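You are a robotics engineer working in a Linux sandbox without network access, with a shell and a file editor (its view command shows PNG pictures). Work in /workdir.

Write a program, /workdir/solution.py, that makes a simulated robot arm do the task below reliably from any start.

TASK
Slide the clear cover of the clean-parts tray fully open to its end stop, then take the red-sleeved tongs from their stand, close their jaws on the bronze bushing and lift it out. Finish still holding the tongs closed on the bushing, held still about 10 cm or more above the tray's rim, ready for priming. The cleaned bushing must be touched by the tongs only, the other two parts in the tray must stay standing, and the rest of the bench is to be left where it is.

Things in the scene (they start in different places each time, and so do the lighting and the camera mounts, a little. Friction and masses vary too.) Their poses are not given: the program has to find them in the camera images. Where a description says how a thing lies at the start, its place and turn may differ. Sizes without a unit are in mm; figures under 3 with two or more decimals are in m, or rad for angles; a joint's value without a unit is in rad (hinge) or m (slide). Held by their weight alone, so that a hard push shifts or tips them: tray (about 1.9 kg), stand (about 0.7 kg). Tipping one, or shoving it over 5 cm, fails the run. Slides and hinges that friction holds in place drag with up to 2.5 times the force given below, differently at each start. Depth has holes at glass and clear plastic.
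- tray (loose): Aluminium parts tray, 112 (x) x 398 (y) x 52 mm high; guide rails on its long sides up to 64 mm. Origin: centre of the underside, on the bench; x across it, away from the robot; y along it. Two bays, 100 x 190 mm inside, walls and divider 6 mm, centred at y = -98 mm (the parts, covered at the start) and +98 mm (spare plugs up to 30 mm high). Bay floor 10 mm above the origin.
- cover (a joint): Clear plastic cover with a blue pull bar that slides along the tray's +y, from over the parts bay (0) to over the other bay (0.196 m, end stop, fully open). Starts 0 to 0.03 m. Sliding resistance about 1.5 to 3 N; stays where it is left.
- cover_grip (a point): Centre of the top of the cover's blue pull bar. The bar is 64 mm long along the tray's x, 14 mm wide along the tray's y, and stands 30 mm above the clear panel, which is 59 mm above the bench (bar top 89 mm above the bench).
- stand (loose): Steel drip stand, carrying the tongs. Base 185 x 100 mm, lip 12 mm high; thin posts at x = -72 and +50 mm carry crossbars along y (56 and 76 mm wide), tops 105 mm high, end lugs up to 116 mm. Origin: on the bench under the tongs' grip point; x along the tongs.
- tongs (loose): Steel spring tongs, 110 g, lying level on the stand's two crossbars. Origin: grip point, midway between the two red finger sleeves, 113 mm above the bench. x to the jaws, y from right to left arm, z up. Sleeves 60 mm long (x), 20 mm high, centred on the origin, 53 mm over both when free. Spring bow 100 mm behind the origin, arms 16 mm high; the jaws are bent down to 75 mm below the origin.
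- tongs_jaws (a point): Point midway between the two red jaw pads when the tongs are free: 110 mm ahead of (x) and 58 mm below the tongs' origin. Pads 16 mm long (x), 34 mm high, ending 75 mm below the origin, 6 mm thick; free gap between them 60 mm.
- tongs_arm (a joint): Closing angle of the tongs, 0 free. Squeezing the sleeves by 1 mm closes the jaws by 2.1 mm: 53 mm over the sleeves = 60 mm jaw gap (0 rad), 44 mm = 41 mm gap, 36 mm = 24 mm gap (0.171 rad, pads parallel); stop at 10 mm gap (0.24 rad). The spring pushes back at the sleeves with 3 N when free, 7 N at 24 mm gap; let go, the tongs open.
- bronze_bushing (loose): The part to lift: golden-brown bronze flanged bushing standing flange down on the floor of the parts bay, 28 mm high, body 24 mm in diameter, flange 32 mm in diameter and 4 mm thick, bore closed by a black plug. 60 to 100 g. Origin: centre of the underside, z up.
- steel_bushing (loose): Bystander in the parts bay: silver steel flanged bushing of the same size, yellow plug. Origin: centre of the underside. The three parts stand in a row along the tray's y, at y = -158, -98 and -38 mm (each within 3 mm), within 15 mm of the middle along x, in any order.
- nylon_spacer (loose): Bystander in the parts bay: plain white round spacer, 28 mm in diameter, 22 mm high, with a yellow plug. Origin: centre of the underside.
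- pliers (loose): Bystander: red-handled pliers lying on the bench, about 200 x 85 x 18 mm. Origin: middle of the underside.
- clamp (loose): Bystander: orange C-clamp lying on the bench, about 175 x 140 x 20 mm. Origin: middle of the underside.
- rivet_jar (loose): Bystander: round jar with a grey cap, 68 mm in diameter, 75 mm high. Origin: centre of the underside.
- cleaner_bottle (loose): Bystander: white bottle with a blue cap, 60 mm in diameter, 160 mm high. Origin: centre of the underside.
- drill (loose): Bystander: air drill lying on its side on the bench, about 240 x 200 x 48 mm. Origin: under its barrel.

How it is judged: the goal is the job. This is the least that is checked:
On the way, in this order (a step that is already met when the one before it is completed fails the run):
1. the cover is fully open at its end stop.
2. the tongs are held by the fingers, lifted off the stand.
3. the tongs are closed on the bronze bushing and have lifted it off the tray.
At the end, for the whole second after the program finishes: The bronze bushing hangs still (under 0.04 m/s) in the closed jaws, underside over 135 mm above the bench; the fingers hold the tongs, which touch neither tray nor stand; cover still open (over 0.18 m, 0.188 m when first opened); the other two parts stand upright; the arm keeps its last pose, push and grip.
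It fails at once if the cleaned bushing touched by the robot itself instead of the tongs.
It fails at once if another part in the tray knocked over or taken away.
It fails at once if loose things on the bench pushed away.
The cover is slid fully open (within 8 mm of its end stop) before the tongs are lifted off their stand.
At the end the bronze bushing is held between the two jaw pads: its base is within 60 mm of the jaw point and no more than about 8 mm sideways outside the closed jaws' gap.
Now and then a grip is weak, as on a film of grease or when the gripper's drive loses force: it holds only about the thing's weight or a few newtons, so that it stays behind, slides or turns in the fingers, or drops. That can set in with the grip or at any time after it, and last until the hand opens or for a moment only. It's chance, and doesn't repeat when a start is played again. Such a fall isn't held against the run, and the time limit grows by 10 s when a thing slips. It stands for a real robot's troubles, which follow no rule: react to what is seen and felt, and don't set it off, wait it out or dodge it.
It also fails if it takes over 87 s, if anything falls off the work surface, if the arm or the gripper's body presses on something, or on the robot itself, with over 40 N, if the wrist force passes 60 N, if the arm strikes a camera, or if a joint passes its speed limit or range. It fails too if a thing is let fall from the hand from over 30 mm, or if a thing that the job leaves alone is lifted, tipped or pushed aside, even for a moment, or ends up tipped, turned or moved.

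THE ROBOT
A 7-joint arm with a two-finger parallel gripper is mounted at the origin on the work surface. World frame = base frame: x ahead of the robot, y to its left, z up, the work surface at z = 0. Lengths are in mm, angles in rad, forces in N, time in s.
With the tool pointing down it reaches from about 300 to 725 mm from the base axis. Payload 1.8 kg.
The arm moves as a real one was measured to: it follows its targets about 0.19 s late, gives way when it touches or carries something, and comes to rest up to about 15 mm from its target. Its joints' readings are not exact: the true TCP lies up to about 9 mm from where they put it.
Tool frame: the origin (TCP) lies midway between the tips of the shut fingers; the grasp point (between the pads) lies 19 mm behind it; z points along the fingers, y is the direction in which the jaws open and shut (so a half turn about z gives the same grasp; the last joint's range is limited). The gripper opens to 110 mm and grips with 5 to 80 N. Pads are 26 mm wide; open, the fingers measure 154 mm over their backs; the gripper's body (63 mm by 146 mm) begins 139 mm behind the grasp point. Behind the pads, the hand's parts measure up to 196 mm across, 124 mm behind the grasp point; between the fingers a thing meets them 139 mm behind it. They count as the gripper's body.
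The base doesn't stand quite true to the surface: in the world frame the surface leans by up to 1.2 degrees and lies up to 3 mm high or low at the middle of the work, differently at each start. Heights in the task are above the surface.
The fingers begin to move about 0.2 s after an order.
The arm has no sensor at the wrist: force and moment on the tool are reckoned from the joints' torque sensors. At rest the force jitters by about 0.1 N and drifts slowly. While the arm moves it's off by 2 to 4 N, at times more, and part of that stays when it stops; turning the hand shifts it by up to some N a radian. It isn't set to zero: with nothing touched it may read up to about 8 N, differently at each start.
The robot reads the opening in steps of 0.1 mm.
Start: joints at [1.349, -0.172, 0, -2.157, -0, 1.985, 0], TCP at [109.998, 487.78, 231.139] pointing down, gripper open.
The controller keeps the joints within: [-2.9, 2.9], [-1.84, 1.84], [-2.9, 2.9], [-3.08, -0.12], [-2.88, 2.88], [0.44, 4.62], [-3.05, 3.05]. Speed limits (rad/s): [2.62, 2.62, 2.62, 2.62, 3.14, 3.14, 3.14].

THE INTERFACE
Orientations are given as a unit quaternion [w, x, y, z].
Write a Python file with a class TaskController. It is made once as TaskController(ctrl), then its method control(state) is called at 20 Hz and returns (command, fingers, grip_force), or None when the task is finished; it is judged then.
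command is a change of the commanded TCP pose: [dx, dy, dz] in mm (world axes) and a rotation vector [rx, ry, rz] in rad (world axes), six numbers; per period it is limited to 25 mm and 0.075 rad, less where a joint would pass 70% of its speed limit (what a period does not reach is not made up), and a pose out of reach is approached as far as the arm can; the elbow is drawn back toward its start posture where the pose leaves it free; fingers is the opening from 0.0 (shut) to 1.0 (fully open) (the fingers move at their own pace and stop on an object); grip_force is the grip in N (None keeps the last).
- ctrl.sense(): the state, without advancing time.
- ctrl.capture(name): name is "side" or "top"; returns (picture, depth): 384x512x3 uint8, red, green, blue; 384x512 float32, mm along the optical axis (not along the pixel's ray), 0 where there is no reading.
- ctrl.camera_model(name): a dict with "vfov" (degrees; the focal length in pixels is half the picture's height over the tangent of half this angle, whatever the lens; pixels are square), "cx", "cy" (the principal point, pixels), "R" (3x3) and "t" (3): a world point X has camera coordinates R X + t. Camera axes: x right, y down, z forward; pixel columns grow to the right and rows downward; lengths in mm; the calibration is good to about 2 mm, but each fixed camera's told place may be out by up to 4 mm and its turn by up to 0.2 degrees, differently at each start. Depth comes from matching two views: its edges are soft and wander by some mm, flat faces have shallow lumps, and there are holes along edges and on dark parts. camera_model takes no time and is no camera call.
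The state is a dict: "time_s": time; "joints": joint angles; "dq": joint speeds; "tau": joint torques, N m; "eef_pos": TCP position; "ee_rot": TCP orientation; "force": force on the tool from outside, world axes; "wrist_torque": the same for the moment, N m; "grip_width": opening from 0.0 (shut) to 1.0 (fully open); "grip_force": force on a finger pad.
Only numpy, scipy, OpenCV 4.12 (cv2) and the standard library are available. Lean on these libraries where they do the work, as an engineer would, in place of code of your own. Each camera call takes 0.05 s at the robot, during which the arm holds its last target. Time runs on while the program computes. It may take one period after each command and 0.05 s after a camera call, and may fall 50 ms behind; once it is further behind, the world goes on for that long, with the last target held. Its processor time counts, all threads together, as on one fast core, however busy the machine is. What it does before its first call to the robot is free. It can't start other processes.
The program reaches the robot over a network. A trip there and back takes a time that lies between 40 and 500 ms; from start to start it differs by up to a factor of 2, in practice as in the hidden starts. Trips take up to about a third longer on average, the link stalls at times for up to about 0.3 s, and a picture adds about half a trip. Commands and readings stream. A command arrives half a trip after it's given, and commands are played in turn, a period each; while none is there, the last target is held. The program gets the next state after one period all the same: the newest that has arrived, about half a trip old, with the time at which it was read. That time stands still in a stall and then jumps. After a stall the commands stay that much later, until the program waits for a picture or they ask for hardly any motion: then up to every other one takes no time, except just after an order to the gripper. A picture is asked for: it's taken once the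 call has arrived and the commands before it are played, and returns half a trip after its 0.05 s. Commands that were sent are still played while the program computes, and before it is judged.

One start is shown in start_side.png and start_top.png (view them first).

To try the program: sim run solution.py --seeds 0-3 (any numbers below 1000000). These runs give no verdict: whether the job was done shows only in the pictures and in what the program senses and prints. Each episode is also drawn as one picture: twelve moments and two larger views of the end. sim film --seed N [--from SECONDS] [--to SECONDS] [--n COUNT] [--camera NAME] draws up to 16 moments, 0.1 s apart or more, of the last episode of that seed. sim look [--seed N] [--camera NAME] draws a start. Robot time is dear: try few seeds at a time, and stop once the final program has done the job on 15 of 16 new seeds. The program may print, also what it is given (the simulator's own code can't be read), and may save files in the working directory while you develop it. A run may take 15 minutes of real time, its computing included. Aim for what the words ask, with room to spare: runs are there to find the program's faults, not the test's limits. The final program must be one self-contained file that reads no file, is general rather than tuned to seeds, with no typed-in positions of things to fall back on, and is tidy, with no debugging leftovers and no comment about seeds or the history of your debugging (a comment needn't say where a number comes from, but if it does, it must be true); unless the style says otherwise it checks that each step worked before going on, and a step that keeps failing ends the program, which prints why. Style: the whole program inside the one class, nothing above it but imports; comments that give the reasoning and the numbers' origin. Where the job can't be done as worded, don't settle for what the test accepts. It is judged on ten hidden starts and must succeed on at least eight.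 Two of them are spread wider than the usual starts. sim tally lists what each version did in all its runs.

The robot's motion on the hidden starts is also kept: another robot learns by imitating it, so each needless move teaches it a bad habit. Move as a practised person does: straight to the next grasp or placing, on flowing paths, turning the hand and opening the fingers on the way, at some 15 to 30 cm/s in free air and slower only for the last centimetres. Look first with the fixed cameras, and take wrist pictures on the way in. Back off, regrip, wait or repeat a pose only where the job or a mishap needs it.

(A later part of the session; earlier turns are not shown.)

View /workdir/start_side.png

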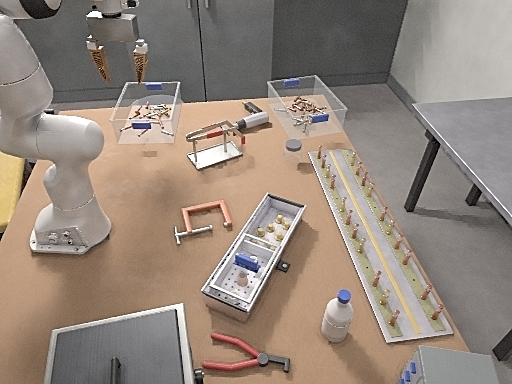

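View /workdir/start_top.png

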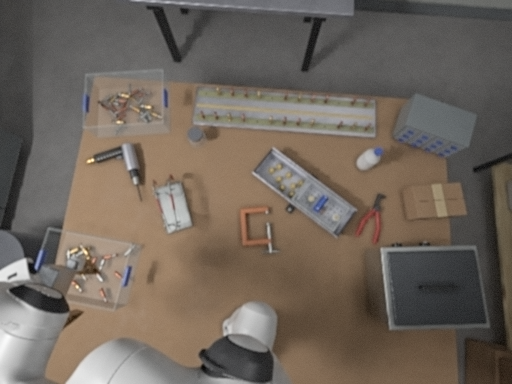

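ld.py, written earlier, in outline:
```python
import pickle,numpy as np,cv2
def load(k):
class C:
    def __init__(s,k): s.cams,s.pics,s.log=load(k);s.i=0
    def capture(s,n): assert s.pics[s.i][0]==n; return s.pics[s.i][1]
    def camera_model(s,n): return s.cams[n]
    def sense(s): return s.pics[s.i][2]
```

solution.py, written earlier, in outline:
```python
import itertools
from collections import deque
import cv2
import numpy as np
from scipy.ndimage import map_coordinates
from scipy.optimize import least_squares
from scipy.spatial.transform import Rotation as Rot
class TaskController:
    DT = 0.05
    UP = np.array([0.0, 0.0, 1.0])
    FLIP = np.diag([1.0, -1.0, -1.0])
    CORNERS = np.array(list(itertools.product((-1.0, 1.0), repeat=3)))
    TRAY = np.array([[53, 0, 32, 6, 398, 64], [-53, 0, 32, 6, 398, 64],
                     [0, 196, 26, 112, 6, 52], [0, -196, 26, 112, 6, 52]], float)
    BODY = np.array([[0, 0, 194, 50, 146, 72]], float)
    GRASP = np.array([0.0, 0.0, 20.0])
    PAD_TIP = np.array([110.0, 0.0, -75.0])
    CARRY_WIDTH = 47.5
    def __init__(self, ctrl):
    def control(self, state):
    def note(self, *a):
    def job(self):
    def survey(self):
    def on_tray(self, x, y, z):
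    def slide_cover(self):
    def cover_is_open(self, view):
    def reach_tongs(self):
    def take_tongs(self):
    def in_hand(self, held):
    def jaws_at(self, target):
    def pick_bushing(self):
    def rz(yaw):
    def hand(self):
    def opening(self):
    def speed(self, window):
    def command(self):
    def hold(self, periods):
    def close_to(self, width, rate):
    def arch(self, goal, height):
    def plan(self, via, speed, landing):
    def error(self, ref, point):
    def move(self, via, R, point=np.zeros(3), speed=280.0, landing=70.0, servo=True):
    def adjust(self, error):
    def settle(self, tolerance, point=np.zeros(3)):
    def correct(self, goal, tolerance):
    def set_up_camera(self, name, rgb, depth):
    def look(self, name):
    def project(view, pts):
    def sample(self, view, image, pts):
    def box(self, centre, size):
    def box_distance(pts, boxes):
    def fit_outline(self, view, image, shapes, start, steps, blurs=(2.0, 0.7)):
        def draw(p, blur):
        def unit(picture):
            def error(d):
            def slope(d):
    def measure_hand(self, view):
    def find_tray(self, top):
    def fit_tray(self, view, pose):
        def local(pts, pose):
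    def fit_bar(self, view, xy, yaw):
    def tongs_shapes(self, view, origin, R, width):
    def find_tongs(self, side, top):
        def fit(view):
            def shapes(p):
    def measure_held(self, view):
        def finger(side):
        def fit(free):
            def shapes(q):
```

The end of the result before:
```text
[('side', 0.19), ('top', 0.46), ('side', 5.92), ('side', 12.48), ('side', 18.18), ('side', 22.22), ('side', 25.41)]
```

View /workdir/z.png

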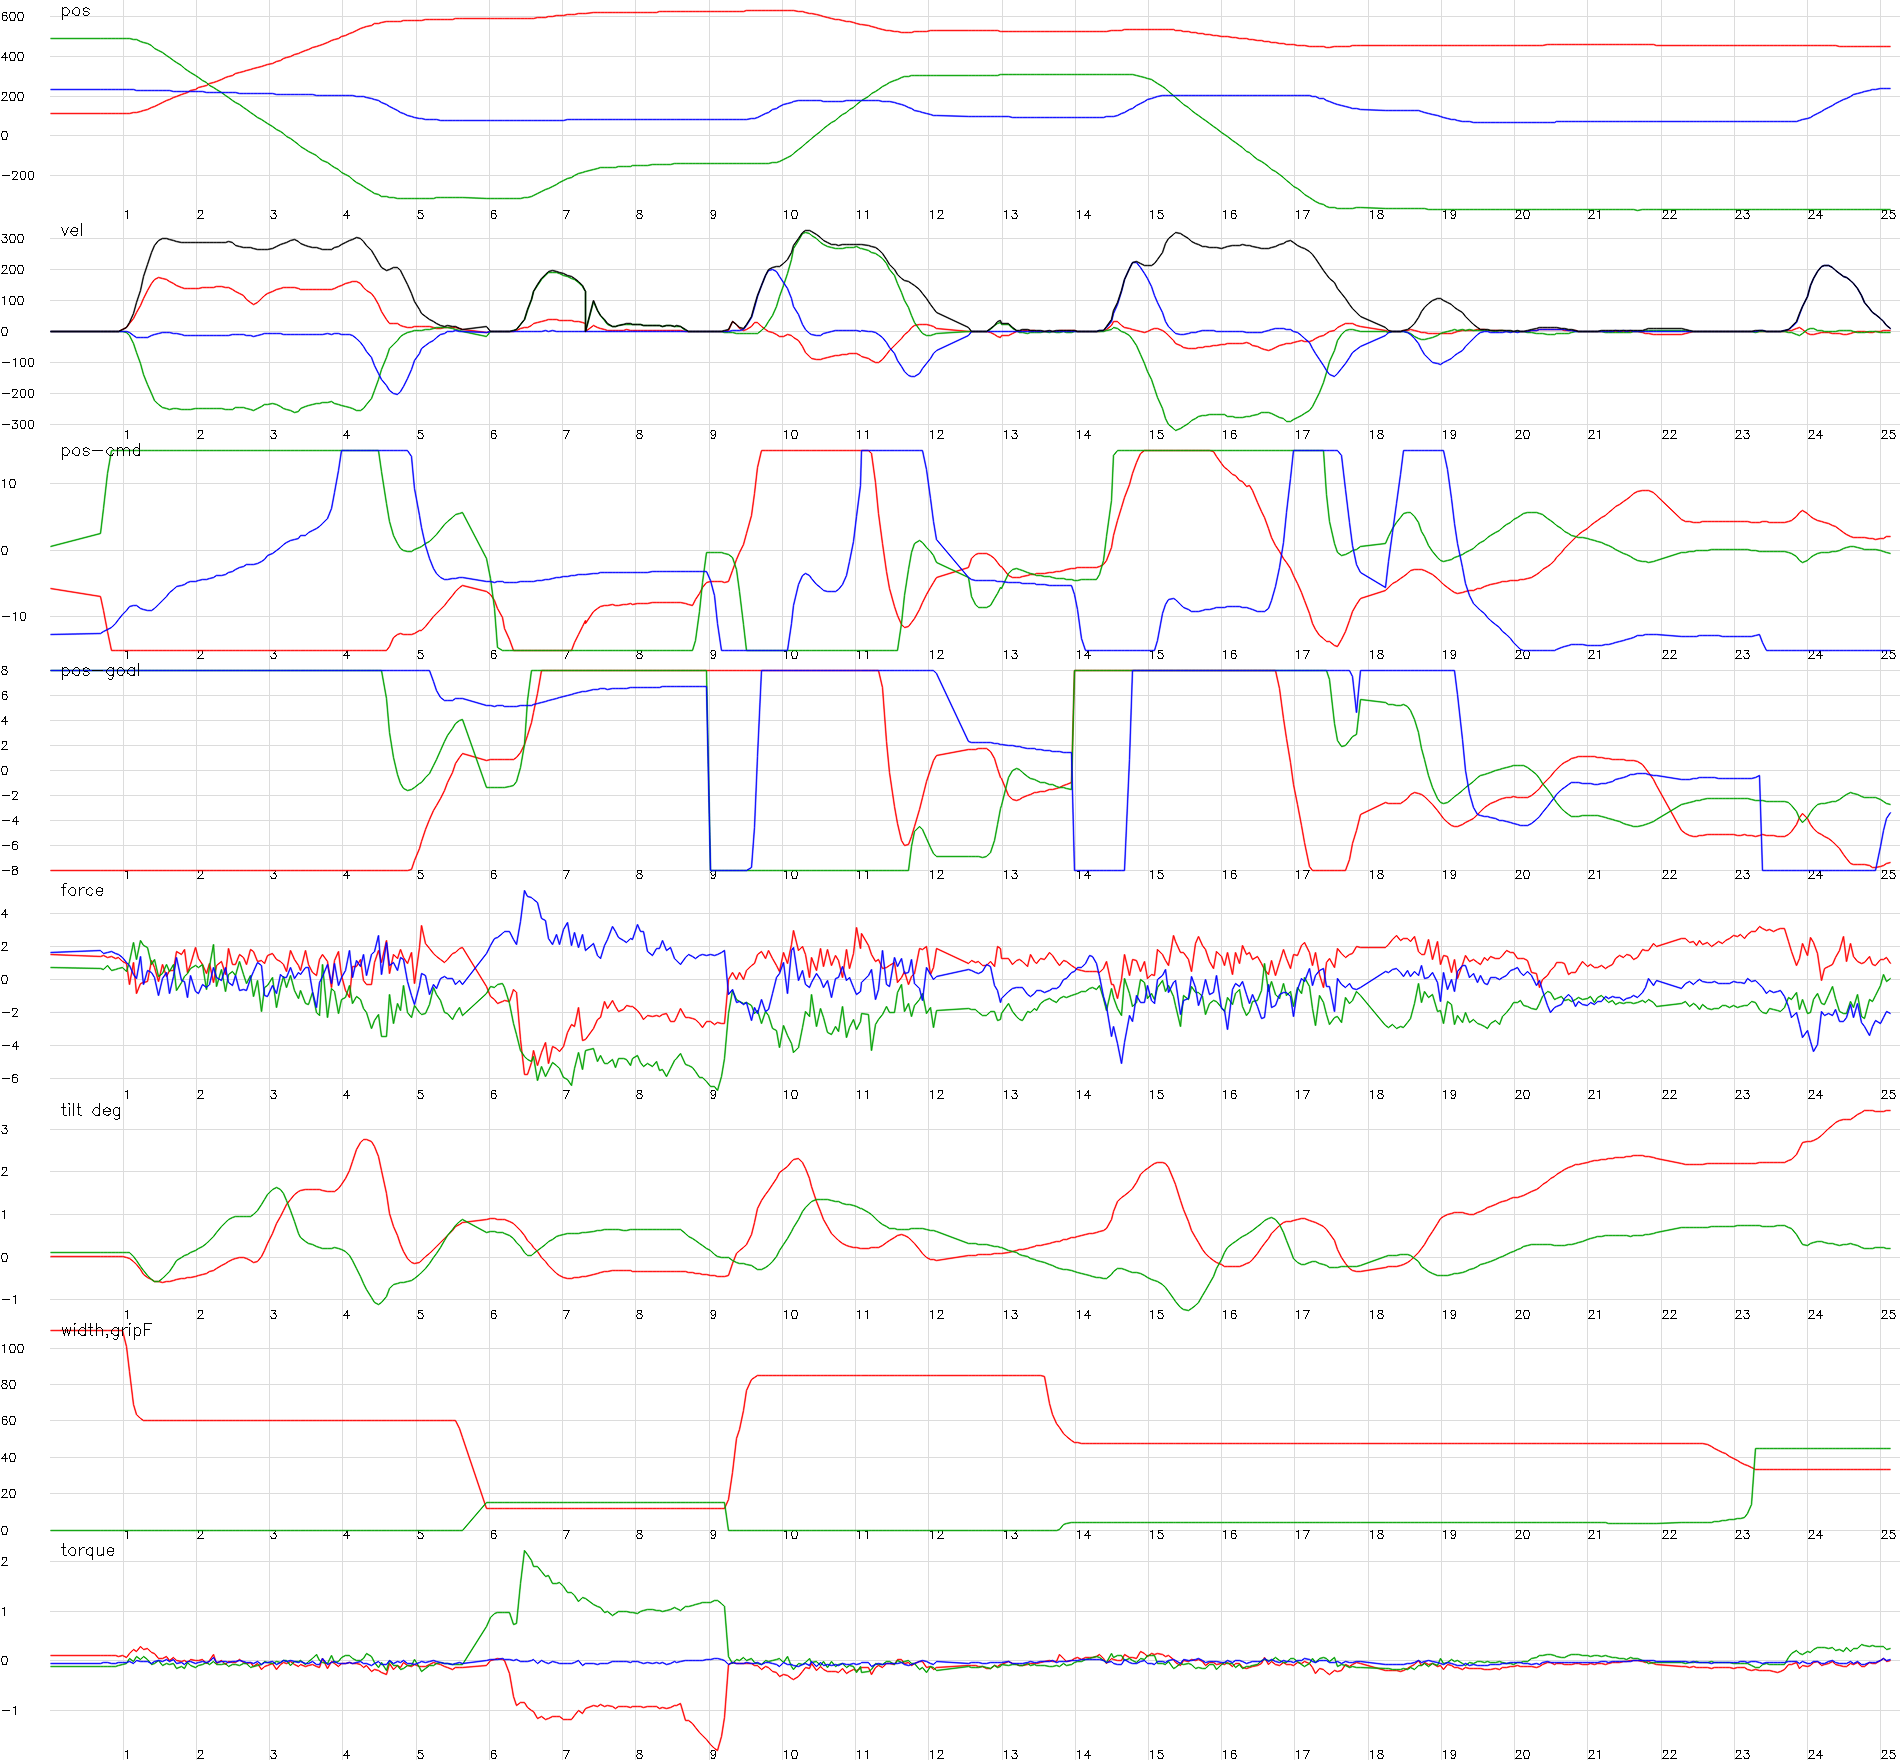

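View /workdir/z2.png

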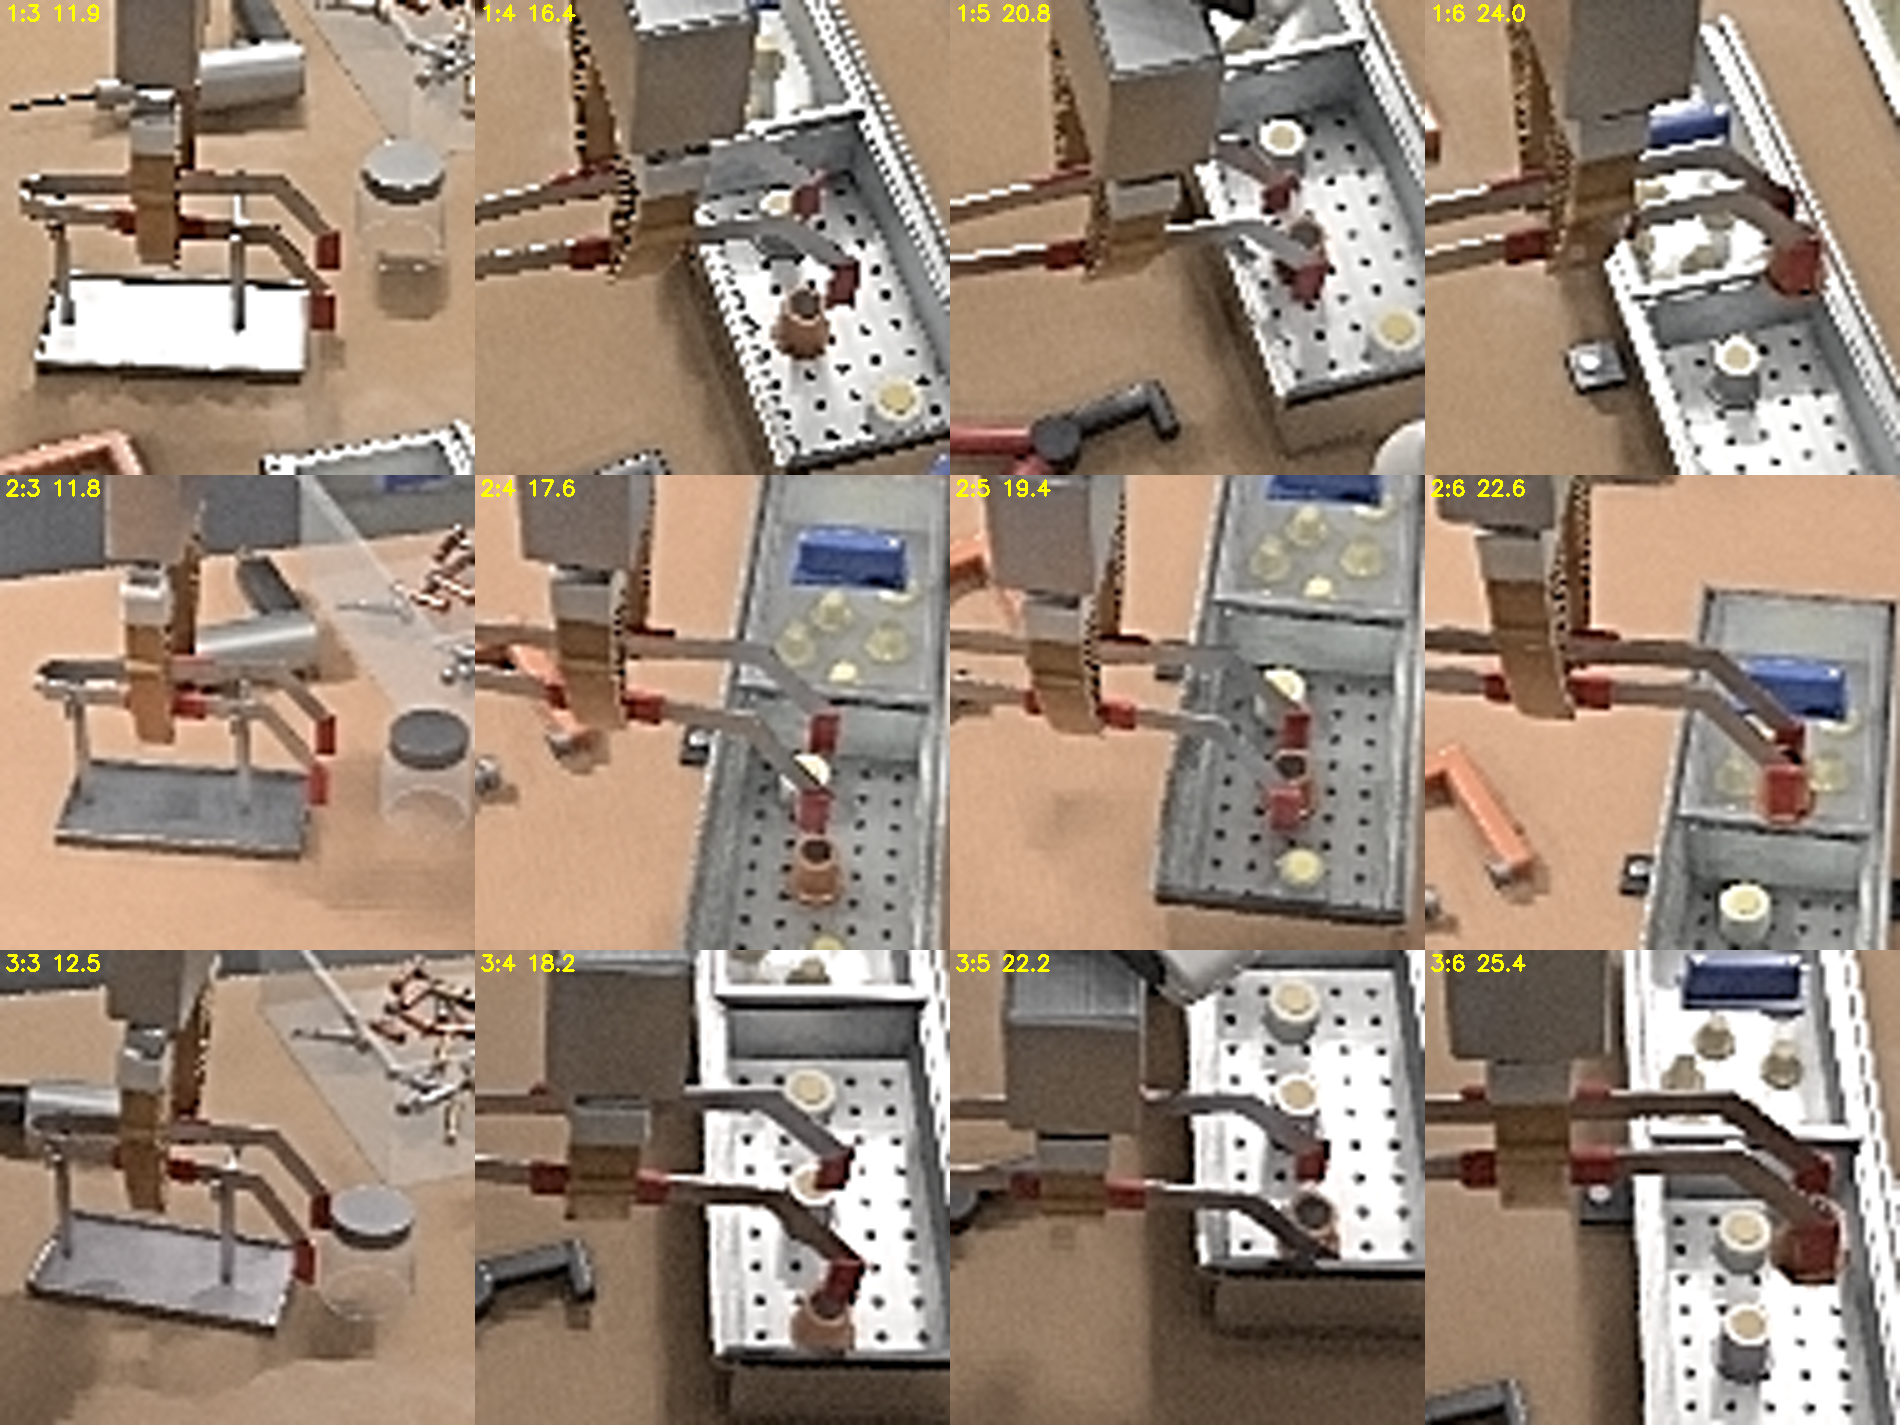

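```bash
cd /workdir; cat > t5.py <<'E'
from ld import *;from solution import *
def rec(k):
    cams,pics,log=load(k)
    t=np.array([e[0]['time_s'] for e in log]);P=np.array([e[0]['eef_pos'] for e in log])
    D=np.array([e[1][0] if e[1] else np.zeros(6) for e in log]);return t,P,np.cumsum(D[:,:3],0)+[109.998,487.78,231.139],log
pan=[]
for k,a,b in ((0,25.3,34),(3,17,24),(1,15.3,22.3),(3,11.3,14.5)):
    t,P,Cm,log=rec(k);m=(t>a)&(t<b);c=Cm[m][-1]
    plot([('xyz'[j],np.clip(np.c_[Cm[m,j]-c[j],P[m,j]-c[j]],-15,15)) for j in range(3)],t[m],fn='tmp.png',W=950,H=250);pan.append(cv2.imread('tmp.png'))
cv2.imwrite('z.png',np.vstack([np.hstack(pan[:2]),np.hstack(pan[2:])]))
I=np.full((4,900,480,3),255,np.uint8);cols=[(0,0,255),(0,160,0),(255,0,0),(0,0,0)]
TaskController.note=lambda *a:None
for k in range(4):
    c=C(k);T=TaskController(c);ol=T.look
    def L(n):
        if c.pics[c.i][0]!=n: c.i+=1
        return ol(n)
    T.look=L;T.survey()
    for j,i in enumerate((5,9) if k==0 else (3,4)):
        c.i=i;v=T.look('side');T.measure_hand(v);p,R=T.hand();P=(v['pts'][v['seen']]-p)@R;w=T.opening()
        s=(abs(P[:,0])<35)&(P[:,1]<-w/2+8)&(P[:,1]>-100)&(P[:,2]<240)&(P[:,2]>-10)
        for q in P[s]:
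            if abs(q[0])<7: cv2.circle(I[j],(int(400+(q[1]+w/2)*3.5),int(850-q[2]*3.5)),1,cols[k],-1)
            if q[1]<-w/2-q[2]*.15: cv2.circle(I[2+j],(int(240+(q[0])*3.5),int(850-q[2]*3.5)),1,cols[k],-1)
for j in range(4):
    for g in range(-100,250,10):
        x=int((400 if j<2 else 240)+g*3.5);y=int(850-g*3.5);cc=180 if g%50==0 else 230
        if 0<=x<480: I[j,:,x]=np.minimum(I[j,:,x],cc)
        if 0<=y<900: I[j,y]=np.minimum(I[j,y],cc)
cv2.imwrite('z2.png',np.hstack(I))
E
python3 t5.py
```

View /workdir/z.png

View /workdir/z2.png

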